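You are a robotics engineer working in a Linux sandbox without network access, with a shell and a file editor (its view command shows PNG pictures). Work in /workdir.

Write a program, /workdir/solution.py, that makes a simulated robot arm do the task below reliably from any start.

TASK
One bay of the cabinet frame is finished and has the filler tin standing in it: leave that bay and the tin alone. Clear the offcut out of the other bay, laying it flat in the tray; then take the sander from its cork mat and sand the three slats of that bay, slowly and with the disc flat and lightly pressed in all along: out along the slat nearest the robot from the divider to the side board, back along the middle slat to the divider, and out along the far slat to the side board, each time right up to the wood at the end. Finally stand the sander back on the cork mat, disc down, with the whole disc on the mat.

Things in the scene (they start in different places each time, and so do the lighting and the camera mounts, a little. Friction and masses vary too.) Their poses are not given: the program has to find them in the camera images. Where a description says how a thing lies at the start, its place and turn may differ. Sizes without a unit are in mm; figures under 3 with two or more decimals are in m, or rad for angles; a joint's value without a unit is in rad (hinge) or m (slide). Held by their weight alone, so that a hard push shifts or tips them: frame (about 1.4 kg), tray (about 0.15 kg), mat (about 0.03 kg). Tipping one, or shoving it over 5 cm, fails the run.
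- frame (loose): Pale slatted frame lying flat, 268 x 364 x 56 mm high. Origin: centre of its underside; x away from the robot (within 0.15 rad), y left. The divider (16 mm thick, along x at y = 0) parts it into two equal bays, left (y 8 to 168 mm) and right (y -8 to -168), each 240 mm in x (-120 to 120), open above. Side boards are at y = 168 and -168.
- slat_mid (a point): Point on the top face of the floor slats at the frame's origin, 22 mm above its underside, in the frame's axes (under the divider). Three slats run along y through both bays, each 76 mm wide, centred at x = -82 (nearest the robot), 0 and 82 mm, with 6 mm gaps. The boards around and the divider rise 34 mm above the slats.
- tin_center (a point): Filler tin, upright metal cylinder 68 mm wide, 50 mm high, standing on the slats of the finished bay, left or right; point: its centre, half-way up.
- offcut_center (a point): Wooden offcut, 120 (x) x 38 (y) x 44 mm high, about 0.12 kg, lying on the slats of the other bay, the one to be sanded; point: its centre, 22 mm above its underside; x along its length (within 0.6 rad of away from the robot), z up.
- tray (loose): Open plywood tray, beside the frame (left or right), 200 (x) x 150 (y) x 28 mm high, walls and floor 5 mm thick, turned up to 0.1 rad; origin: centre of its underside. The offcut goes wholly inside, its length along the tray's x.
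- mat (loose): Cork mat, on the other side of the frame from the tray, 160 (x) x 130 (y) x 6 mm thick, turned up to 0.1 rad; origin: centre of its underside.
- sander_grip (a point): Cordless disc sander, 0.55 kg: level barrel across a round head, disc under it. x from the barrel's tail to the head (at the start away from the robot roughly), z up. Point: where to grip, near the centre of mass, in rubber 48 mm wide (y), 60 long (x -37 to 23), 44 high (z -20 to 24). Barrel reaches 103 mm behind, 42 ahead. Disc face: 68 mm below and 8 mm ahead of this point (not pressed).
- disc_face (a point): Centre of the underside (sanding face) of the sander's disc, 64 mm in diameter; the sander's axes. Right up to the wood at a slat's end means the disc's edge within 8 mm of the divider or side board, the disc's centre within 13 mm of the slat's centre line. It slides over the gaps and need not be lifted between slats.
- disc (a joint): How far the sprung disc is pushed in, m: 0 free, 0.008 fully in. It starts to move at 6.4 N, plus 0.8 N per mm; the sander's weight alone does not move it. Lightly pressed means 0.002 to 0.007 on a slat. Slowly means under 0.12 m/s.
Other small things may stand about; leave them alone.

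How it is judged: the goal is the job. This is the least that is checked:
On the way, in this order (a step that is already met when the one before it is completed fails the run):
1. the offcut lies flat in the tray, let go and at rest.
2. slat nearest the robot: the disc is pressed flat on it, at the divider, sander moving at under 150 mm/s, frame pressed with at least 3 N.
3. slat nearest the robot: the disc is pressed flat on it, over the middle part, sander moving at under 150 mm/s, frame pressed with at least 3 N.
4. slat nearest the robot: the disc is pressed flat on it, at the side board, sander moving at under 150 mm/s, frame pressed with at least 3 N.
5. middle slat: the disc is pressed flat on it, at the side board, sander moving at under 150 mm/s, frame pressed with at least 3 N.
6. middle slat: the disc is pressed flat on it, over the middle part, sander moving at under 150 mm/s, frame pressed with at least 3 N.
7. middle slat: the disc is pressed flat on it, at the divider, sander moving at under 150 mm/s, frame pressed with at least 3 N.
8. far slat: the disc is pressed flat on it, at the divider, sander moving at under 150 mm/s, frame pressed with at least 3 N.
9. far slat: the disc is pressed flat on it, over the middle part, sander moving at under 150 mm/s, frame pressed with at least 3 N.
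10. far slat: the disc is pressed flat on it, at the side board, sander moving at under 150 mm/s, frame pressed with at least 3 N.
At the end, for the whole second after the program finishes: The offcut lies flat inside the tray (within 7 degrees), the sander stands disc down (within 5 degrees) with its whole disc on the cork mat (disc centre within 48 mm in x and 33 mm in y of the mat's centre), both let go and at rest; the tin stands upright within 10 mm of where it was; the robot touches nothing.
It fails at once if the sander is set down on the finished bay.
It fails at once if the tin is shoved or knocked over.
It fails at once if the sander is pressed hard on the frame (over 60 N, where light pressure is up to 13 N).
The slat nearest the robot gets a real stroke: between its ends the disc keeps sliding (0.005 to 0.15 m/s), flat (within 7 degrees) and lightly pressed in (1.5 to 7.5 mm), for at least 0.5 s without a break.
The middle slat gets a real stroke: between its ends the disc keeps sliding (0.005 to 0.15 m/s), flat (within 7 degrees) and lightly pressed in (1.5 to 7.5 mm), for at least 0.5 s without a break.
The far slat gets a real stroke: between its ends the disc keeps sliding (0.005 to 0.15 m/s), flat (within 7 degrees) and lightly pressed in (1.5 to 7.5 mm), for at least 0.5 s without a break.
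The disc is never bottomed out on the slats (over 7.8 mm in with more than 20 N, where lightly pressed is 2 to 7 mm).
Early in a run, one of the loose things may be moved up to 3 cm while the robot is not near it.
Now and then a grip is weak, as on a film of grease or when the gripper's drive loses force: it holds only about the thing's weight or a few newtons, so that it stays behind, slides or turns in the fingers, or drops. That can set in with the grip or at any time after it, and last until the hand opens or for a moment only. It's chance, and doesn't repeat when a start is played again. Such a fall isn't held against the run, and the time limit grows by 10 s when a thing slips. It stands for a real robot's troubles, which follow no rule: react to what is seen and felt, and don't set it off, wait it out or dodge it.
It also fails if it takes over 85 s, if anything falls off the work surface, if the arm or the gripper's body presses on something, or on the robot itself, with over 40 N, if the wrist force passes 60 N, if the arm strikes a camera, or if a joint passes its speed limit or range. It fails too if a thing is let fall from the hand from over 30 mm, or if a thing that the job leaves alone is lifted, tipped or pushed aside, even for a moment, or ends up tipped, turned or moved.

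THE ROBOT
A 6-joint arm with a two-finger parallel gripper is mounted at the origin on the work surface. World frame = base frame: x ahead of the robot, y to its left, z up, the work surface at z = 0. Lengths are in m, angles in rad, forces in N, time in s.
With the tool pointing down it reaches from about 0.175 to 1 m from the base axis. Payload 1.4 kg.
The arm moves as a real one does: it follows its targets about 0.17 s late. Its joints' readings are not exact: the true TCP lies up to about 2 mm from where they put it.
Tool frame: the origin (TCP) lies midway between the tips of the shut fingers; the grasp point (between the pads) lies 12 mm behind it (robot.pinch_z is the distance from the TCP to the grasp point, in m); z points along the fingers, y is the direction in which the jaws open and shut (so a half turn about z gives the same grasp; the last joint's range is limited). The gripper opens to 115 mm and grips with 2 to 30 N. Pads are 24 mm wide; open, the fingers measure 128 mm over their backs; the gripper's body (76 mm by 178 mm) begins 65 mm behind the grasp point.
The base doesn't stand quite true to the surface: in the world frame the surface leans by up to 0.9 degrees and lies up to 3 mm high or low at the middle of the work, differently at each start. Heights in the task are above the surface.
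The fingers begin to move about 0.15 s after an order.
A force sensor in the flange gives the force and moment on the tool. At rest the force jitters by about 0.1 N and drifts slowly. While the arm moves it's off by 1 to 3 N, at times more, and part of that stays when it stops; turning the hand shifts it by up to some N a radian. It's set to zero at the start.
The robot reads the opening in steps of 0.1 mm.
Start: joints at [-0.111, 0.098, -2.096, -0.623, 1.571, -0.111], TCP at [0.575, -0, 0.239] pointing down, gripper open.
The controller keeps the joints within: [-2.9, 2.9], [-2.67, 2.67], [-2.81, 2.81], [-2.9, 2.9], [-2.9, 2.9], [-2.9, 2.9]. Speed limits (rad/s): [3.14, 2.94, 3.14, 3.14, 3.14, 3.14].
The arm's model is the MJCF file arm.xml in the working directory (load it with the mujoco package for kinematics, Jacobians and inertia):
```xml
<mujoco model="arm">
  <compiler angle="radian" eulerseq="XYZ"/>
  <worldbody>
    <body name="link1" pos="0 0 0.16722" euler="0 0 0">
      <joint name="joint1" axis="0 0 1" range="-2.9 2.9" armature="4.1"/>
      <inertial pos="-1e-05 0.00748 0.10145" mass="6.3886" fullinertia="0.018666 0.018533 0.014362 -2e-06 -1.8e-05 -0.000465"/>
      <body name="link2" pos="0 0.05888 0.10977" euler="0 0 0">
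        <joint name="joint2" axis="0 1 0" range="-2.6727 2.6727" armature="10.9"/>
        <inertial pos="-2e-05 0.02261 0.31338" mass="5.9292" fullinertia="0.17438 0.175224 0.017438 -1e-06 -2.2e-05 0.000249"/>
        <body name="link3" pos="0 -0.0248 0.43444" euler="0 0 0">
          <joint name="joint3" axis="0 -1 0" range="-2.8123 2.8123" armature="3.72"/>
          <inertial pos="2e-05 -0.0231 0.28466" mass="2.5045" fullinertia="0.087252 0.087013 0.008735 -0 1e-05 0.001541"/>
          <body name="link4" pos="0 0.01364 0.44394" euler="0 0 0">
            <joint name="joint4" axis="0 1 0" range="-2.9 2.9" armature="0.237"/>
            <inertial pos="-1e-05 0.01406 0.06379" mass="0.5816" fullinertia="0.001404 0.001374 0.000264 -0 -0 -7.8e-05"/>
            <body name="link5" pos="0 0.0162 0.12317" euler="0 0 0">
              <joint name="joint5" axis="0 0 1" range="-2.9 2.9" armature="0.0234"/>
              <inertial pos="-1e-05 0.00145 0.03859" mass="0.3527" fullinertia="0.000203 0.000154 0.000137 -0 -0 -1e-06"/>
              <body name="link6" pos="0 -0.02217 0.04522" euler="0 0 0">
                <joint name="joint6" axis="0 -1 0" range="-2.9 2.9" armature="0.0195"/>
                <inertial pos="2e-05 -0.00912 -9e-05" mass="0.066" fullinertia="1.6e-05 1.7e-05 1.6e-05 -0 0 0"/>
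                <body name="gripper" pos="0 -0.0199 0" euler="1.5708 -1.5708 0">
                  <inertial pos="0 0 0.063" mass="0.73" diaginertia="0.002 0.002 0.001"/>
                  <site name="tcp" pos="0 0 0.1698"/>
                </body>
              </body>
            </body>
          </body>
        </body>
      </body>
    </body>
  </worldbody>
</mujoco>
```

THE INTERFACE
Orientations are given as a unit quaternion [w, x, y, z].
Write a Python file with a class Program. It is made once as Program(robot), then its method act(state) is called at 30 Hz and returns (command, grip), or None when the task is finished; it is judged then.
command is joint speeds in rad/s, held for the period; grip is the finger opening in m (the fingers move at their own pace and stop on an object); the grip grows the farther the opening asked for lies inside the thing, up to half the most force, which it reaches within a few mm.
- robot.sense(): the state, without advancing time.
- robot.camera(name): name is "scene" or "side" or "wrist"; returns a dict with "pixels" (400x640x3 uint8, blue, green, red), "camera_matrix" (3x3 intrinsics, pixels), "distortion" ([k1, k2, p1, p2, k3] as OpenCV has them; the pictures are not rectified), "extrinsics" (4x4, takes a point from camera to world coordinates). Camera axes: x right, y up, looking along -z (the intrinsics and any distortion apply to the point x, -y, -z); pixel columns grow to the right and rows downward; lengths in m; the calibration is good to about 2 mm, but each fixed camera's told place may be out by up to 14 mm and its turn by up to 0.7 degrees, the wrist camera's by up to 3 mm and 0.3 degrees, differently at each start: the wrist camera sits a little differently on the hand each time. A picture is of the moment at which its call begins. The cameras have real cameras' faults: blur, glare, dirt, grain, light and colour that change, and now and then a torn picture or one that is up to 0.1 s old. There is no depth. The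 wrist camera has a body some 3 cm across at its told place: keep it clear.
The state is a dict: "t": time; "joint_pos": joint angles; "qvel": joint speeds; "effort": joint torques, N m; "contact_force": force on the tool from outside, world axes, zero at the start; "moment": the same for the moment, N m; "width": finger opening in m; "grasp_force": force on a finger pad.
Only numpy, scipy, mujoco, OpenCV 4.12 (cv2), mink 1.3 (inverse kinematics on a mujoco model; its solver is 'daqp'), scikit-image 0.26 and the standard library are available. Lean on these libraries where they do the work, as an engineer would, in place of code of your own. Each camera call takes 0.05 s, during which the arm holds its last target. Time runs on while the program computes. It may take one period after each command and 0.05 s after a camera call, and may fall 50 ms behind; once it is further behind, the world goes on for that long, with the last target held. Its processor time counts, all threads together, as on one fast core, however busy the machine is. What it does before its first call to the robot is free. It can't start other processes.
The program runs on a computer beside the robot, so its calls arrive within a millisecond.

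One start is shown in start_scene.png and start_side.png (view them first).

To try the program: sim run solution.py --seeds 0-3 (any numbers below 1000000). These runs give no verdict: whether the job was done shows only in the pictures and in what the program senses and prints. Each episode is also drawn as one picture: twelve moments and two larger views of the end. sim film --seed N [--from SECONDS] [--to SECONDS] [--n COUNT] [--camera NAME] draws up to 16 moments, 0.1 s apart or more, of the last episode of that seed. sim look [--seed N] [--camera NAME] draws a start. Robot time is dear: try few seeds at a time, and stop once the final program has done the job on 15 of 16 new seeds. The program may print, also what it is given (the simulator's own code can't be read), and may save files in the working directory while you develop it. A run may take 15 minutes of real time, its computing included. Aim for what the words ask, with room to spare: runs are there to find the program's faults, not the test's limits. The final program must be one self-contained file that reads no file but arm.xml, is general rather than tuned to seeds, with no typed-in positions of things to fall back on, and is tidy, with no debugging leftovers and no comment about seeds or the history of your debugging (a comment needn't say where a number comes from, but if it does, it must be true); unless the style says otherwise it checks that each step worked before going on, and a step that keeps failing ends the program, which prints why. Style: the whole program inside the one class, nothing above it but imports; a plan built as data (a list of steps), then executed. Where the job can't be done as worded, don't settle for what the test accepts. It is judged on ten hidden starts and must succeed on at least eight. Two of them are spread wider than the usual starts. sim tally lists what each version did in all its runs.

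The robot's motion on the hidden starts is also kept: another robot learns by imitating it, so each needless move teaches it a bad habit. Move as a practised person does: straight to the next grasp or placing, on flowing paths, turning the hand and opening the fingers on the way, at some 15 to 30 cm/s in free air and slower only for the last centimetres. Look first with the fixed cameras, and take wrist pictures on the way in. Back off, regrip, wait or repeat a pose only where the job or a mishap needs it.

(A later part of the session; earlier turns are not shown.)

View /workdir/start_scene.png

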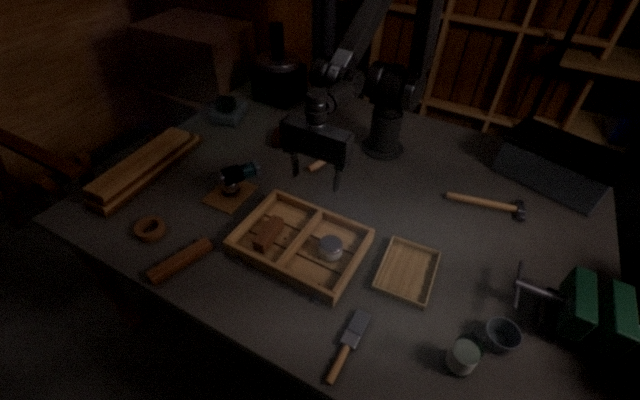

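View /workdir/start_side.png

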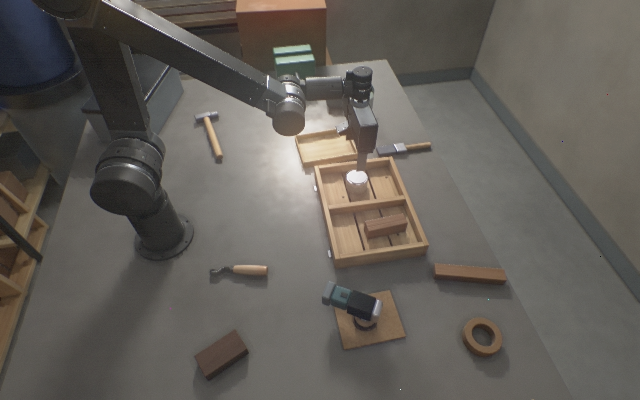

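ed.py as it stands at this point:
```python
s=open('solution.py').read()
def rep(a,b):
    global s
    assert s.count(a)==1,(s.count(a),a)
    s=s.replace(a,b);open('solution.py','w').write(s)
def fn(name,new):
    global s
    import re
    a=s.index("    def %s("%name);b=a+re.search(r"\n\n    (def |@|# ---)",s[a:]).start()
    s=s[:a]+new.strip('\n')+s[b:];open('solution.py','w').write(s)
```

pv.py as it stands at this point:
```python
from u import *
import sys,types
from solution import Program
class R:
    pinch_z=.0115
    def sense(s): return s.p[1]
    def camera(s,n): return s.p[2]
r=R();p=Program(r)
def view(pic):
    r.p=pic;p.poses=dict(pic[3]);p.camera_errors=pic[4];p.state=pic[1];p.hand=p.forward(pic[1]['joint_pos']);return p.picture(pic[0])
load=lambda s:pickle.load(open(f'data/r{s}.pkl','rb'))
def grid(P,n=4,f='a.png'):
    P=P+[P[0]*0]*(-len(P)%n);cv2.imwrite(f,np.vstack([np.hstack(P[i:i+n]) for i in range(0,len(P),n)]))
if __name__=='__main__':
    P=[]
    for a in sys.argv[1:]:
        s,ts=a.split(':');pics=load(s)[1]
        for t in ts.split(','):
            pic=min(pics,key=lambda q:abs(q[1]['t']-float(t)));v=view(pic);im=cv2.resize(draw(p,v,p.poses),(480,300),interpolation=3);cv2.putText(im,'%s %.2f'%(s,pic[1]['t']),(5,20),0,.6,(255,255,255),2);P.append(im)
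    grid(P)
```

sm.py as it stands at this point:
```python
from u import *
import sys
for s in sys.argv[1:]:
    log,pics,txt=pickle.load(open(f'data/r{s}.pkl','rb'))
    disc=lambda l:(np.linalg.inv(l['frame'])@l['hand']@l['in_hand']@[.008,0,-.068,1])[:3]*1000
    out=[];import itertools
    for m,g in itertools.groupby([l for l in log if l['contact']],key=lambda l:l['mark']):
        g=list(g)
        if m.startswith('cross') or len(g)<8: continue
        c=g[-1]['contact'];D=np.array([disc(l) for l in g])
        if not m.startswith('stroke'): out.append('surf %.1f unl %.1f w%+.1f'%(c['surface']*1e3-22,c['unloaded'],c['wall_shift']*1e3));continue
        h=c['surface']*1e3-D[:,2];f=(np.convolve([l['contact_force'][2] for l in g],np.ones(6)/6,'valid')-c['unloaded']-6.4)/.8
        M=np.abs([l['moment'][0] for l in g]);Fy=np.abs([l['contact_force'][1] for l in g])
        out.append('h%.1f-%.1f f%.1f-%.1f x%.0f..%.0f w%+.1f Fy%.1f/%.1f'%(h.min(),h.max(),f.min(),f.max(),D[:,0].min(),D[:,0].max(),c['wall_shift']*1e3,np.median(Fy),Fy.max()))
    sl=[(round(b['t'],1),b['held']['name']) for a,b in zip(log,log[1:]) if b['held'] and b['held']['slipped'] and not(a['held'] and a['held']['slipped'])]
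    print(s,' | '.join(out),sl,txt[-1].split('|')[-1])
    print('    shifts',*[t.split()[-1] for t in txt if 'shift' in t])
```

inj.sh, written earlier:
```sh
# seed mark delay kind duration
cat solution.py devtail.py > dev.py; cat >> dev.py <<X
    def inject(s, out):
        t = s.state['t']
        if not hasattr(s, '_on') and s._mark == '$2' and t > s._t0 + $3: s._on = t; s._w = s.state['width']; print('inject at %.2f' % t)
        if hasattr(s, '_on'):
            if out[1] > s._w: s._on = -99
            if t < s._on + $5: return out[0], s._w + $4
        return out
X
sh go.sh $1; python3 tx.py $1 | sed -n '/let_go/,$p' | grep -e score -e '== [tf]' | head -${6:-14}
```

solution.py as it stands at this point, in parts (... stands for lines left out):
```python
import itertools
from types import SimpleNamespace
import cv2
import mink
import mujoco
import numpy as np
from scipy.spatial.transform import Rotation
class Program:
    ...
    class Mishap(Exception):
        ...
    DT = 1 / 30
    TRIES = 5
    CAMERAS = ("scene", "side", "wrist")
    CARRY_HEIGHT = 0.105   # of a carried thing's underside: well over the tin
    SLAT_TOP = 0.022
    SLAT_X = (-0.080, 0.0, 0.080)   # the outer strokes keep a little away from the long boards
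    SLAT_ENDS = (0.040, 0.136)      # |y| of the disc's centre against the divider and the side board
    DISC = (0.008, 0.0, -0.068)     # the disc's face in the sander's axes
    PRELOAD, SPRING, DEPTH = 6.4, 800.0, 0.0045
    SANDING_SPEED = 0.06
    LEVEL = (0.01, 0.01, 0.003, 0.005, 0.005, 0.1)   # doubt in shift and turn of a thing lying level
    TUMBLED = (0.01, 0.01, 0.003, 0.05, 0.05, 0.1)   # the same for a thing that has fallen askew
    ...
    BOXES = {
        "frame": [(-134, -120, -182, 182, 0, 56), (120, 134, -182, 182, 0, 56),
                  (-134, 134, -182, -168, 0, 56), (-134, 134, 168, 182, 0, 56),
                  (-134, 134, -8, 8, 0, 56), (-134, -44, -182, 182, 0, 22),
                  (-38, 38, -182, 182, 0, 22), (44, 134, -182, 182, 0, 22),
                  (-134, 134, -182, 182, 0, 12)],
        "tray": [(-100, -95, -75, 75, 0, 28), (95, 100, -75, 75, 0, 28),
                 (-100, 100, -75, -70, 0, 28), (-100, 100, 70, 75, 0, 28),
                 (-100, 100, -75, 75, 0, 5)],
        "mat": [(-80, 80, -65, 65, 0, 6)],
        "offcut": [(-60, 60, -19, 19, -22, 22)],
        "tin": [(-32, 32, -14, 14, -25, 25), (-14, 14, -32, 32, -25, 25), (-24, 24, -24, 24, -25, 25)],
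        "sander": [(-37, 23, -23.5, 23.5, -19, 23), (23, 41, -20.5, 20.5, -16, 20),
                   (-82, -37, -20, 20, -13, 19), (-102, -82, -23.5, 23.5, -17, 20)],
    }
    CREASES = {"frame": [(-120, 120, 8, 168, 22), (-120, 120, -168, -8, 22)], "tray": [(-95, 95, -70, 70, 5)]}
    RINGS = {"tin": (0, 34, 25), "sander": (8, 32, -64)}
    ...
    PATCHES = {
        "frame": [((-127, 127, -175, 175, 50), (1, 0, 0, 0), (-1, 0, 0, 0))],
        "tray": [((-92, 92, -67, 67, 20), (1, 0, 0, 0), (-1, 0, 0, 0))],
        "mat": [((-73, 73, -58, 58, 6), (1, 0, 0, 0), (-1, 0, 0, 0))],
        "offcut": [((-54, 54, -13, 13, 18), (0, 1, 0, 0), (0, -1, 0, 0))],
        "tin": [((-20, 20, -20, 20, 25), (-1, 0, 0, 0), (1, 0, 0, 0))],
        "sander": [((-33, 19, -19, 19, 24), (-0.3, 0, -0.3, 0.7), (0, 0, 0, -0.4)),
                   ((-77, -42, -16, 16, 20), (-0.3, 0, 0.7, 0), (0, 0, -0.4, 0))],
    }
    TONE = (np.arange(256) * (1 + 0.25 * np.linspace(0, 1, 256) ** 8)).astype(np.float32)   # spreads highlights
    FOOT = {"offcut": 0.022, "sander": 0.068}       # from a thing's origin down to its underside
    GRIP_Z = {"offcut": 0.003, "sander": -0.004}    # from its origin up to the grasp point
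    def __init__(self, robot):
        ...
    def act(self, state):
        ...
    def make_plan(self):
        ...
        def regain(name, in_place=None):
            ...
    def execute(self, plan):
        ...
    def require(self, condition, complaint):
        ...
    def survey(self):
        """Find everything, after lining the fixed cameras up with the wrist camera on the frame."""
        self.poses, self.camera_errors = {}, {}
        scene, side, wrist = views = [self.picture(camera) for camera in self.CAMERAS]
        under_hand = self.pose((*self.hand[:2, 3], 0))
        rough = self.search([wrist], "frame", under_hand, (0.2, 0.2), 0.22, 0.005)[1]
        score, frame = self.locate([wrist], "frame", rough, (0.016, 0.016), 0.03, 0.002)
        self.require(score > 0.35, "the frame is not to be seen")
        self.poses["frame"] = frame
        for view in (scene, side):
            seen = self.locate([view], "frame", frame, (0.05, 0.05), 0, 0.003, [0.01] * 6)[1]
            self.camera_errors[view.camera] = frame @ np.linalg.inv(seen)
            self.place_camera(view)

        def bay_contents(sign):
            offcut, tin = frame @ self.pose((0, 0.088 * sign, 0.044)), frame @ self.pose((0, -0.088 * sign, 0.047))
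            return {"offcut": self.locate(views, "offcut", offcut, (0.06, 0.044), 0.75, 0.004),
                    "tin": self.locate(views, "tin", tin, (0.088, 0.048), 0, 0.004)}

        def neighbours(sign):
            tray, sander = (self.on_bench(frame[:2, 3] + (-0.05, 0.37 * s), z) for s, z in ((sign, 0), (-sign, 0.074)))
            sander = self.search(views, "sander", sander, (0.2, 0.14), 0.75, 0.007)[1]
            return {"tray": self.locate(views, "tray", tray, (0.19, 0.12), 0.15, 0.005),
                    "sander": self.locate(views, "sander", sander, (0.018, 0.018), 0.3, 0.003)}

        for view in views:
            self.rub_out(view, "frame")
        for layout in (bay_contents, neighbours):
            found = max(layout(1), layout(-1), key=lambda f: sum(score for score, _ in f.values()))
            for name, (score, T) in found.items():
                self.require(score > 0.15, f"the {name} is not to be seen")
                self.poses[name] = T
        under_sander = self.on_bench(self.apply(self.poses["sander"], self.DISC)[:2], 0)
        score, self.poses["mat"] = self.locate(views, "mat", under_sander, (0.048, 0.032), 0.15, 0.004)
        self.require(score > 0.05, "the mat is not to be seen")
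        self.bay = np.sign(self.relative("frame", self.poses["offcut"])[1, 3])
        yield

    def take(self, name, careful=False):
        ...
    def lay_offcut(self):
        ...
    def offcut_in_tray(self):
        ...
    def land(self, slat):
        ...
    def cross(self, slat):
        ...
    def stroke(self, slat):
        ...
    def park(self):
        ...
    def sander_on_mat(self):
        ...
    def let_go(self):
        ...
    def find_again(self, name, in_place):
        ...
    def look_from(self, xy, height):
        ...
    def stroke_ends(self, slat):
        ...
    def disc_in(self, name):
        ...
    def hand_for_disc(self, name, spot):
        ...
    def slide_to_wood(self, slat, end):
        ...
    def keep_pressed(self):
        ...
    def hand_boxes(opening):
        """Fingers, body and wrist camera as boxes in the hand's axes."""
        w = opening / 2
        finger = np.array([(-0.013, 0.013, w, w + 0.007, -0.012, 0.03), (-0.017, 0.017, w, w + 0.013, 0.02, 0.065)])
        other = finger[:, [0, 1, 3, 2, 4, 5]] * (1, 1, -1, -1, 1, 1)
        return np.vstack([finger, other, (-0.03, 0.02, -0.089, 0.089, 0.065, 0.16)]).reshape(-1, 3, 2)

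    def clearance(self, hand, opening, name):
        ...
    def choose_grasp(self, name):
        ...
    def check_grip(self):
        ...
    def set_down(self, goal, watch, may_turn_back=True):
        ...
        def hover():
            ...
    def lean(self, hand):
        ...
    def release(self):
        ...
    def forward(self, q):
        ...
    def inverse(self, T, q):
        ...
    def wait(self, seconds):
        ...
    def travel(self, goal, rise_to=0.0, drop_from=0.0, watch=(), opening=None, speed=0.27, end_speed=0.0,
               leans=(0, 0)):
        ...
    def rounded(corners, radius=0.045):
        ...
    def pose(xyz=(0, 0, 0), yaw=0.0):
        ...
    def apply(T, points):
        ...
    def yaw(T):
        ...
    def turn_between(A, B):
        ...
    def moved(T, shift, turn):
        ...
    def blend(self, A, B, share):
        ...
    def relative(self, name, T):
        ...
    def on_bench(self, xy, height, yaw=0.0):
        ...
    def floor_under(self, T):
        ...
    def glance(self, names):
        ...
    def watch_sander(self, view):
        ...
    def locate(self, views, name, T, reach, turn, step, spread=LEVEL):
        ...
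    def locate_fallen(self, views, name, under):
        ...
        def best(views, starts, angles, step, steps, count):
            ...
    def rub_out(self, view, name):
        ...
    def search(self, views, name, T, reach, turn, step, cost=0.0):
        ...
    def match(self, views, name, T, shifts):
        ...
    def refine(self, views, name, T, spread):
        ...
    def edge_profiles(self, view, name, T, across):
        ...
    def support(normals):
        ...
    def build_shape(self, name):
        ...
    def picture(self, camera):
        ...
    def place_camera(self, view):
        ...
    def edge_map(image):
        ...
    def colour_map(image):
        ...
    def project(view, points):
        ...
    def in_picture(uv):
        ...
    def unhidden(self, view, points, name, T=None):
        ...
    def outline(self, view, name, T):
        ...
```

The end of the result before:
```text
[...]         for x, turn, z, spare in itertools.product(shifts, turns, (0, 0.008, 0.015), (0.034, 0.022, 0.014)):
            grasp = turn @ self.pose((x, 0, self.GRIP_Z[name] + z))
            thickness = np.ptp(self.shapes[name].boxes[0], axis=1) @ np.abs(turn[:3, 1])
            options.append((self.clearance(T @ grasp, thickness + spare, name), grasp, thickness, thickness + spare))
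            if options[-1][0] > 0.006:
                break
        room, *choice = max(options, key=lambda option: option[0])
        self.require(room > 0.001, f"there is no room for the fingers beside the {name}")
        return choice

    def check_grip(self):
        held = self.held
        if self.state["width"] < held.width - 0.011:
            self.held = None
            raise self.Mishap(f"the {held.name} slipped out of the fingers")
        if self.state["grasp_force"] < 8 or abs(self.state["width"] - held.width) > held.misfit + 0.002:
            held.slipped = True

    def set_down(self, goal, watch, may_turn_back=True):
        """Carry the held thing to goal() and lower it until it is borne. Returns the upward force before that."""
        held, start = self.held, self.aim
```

```bash
cd /workdir; python3 - <<'E'
from ed import *
rep("Fingers, body and wrist camera as boxes in the hand's axes.","The fingers and, last, the gripper's body, as boxes in the hand's axes.")
rep('score > 0.35, "the frame','score > 0.25, "the frame')
rep('score > 0.15, f"the','score > 0.12, f"the')
rep('''        def bay_contents(sign):
''','''        def bay_contents(sign):
            """Search one bay for the offcut and the other for the tin."""
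''')
rep('''        def neighbours(sign):
''','''        def neighbours(sign):
            """Search the bench on one side of the frame for the tray and on the other for the sander."""
''')
E
sh inj.sh 4 land0 0.9 0.0 5 5; python3 -c "
from pv import *
print([(round(l['t'],1),round(l['grasp_force'],1)) for l in load(4)[0] if 11.7<l['t']<14][::6])"; python3 sm.py 4
```

```text
seed 4: ran (50.57 s, 20.35 s of it while the program computed)
  peaks (forces smoothed over 0.04 s; joint_speed as a share of its limit): {'wrist_N': 15.54, 'joint_speed': 0.35}
    3.4 s, clear the offcut: the offcut is slipping in the fingers
    inject at 23.13
    26.3 s, fetch the sander: the sander has slipped in the fingers
    27.3 s, fetch the sander: the fingers do not open
    29.8 s, fetch the sander: the sander has fallen over and cannot be gripped from above
    36.3 s, fetch the sander: the sander has fallen over and cannot be gripped from above
    43.4 s, fetch the sander: the sander has fallen over and cannot be gripped from above
    Stopped: could not fetch the sander in 5 tries.
1 run
5.65 == find_againoff
6.78 offcut 528.9 -183.8 42.9 -0.1 0.1 14.7 | 0.44 32.1 score 0.51
6.78 offcut 529.2 -183.8 42.0 -0.2 0.1 14.2 | 0.52 16.3 score 0.64
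8.17 offcut 418.8 -149.4 24.9 -0.2 0.1 85.2 | 0.26 7.1 score 0.05
8.17 offcut 529.4 -183.3 44.4 -0.2 0.1 13.3 | 0.54 54.3 score 0.56
[(11.8, 0.0), (12.0, 0.0), (12.2, 0.0), (12.5, 0.0), (12.7, 0.0), (12.9, 0.0), (13.1, 0.0), (13.4, 15.0), (13.6, 15.0), (13.8, 15.0)]
4  [(3.4, 'offcut'), (23.4, 'sander')] 43.44 == takesan
    shifts 0 0 0 0 -7 30 -18
```

```bash
cd /workdir; python3 -c "
from pv import *
L=load(4)[0]
for l in [l for l in L if 2.9<l['t']<5.8][::3]+[l for l in L if 23.1<l['t']<27.6][::4]: print(round(l['t'],2),l['mark'],l['hand'][:3,3].round(3),l['contact_force'].round(1),round(l['grasp_force'],1),round(l['width'],4),round(l['grip'],3))"; python3 pv.py 4:3.1,3.4,6.9,8.3,23.2,23.5,23.8,29.9
```

View /workdir/a.png

```text
2.93 takeoff [ 0.531 -0.182  0.05 ] [0.6 0.3 0.5] 0.0 0.0685 0.023
3.03 takeoff [ 0.532 -0.182  0.05 ] [ 0.3 -0.3  0.4] 0.0 0.0548 0.023
3.13 takeoff [ 0.532 -0.182  0.05 ] [0.3 0.1 0.7] 0.0 0.0391 0.023
3.23 lay_offcut [ 0.532 -0.182  0.05 ] [-0.6 -0.2  4.3] 15.0 0.0379 0.023
3.38 let_go [ 0.532 -0.181  0.05 ] [ 1.8  0.1 -0.5] 2.7 0.038 0.023
3.48 let_go [ 0.531 -0.181  0.055] [ 1.4  1.  -1.2] 2.4 0.038 0.023
3.58 let_go [ 0.532 -0.181  0.064] [1.3 0.7 0.1] 2.4 0.038 0.023
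3.68 let_go [ 0.532 -0.182  0.072] [ 0.5 -0.  -0.5] 2.4 0.038 0.023
3.78 let_go [ 0.532 -0.182  0.077] [ 1.1  0.3 -0.3] 2.4 0.0379 0.023
3.88 let_go [ 0.532 -0.182  0.078] [ 0.6  0.2 -0.4] 2.4 0.0379 0.023
3.98 let_go [ 0.532 -0.181  0.077] [ 1.  -0.6  0.4] 2.4 0.0379 0.023
4.08 let_go [ 0.532 -0.181  0.074] [ 0.6 -0.9 -0.1] 2.4 0.038 0.023
4.18 let_go [ 0.532 -0.181  0.07 ] [ 0.6 -1.6  0.6] 2.4 0.038 0.023
4.28 let_go [ 0.531 -0.181  0.067] [ 1.2 -0.8 -0.5] 2.4 0.038 0.023
4.38 let_go [ 0.531 -0.181  0.064] [ 0.8 -0.5  0.3] 2.4 0.038 0.023
4.48 let_go [ 0.531 -0.181  0.061] [ 0.8 -0.6 -0. ] 2.4 0.038 0.023
4.58 let_go [ 0.531 -0.181  0.058] [0.8 0.2 0.2] 2.4 0.038 0.023
4.68 let_go [ 0.531 -0.181  0.055] [ 1.4 -0.3 -0.1] 2.4 0.038 0.023
4.78 let_go [ 0.532 -0.181  0.052] [ 0.8 -0.5  1.4] 2.4 0.038 0.023
4.88 let_go [ 0.532 -0.181  0.049] [1.  0.5 0.8] 2.4 0.038 0.023
4.98 let_go [ 0.532 -0.181  0.046] [0.4 0.3 0.6] 2.4 0.038 0.023
5.08 let_go [ 0.532 -0.181  0.043] [0.9 1.4 0.4] 2.4 0.038 0.023
5.18 let_go [ 0.532 -0.181  0.04 ] [1.  0.4 0.6] 2.4 0.038 0.023
5.28 let_go [ 0.532 -0.181  0.037] [0.8 0.1 1.3] 2.4 0.038 0.023
5.38 release [ 0.534 -0.182  0.037] [-0.4  0.5 16.3] 8.2 0.0383 0.068
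5.48 release [ 0.535 -0.183  0.037] [ 4.9 -3.7  7.6] 3.6 0.0395 0.068
5.58 release [ 0.534 -0.183  0.037] [ 2.  -1.8  3.1] 1.5 0.0513 0.068
5.68 find_againoff [ 0.533 -0.182  0.037] [ 2.  -2.2  3.3] 1.6 0.0647 0.068
5.78 find_againoff [ 0.532 -0.182  0.037] [ 1.9 -0.8  1.1] 0.6 0.0676 0.068
23.13 land0 [ 0.515 -0.383  0.173] [ 1.1 -1.3 -5.3] 19.9 0.0483 0.032
23.32 land0 [ 0.507 -0.332  0.172] [ 1.8 -0.7 -6.1] 19.9 0.0483 0.032
23.45 land0 [ 0.502 -0.298  0.173] [ 0.7  0.  -4. ] 2.3 0.0484 0.032
23.63 land0 [ 0.497 -0.253  0.175] [ 0.   0.2 -1.7] 0.0 0.0483 0.032
23.77 land0 [ 0.497 -0.227  0.175] [ 0.9 -0.3  0.3] 0.0 0.0483 0.032
23.95 land0 [ 0.499 -0.196  0.168] [ 2.5 -0.2  2.4] 1.2 0.0483 0.032
24.08 land0 [ 0.494 -0.179  0.153] [2.9 3.1 6.6] 2.4 0.0483 0.032
24.27 land0 [ 0.488 -0.167  0.134] [4.2 9.5 8.2] 5.8 0.0482 0.032
24.4 land0 [ 0.485 -0.164  0.126] [3.7 6.4 3.8] 3.3 0.0482 0.032
24.53 land0 [ 0.483 -0.163  0.122] [2.2 5.6 2.4] 2.4 0.0483 0.032
24.67 land0 [ 0.483 -0.163  0.118] [2.6 7.6 2.9] 3.1 0.0482 0.032
24.8 land0 [ 0.483 -0.162  0.114] [2.6 7.4 2.6] 3.2 0.0482 0.032
24.93 land0 [ 0.483 -0.162  0.11 ] [1.4 4.5 0.8] 1.9 0.0483 0.032
25.07 land0 [ 0.483 -0.162  0.106] [2.7 5.5 0.1] 2.2 0.0483 0.032
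25.2 land0 [ 0.483 -0.162  0.102] [2.5 6.6 0.3] 2.5 0.0482 0.032
25.33 land0 [ 0.483 -0.162  0.097] [ 1.4  5.7 -0.3] 3.4 0.0482 0.032
25.47 land0 [ 0.483 -0.162  0.093] [3.  6.9 1.8] 3.9 0.0482 0.032
25.6 land0 [ 0.483 -0.163  0.09 ] [4.4 5.6 1.7] 3.4 0.0483 0.032
25.73 land0 [ 0.484 -0.163  0.086] [4.1 4.5 1.3] 2.9 0.0483 0.032
25.87 land0 [ 0.483 -0.163  0.082] [4.6 4.5 0.8] 2.8 0.0483 0.032
26.0 land0 [ 0.483 -0.163  0.078] [3.5 5.3 1.3] 2.7 0.0483 0.032
26.13 land0 [ 0.483 -0.163  0.074] [3.8 5.4 0.3] 2.6 0.0483 0.032
26.27 land0 [ 0.483 -0.162  0.07 ] [3.2 5.8 2.3] 3.0 0.0483 0.032
26.4 release [ 0.483 -0.163  0.067] [1.4 7.6 8. ] 3.9 0.0482 0.078
26.53 release [ 0.483 -0.162  0.068] [ 6.5  0.6 -7.7] 14.6 0.0557 0.078
26.67 release [ 0.481 -0.163  0.069] [  2.2  -0.9 -11.5] 14.7 0.0642 0.078
26.8 release [ 0.481 -0.163  0.069] [  1.5  -2.  -10.2] 14.7 0.064 0.078
26.93 release [ 0.481 -0.163  0.069] [ 0.2 -2.3 -9.9] 14.7 0.064 0.078
27.07 release [ 0.481 -0.163  0.069] [-0.3 -2.2 -9.7] 14.7 0.064 0.078
27.2 release [ 0.481 -0.163  0.069] [-0.4 -2.9 -9.8] 14.7 0.064 0.078
27.33 find_againsan [ 0.481 -0.163  0.069] [-0.8 -2.2 -8.9] 14.7 0.064 0.078
27.47 find_againsan [ 0.481 -0.162  0.069] [  1.   -2.3 -11.7] 14.7 0.064 0.078
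```

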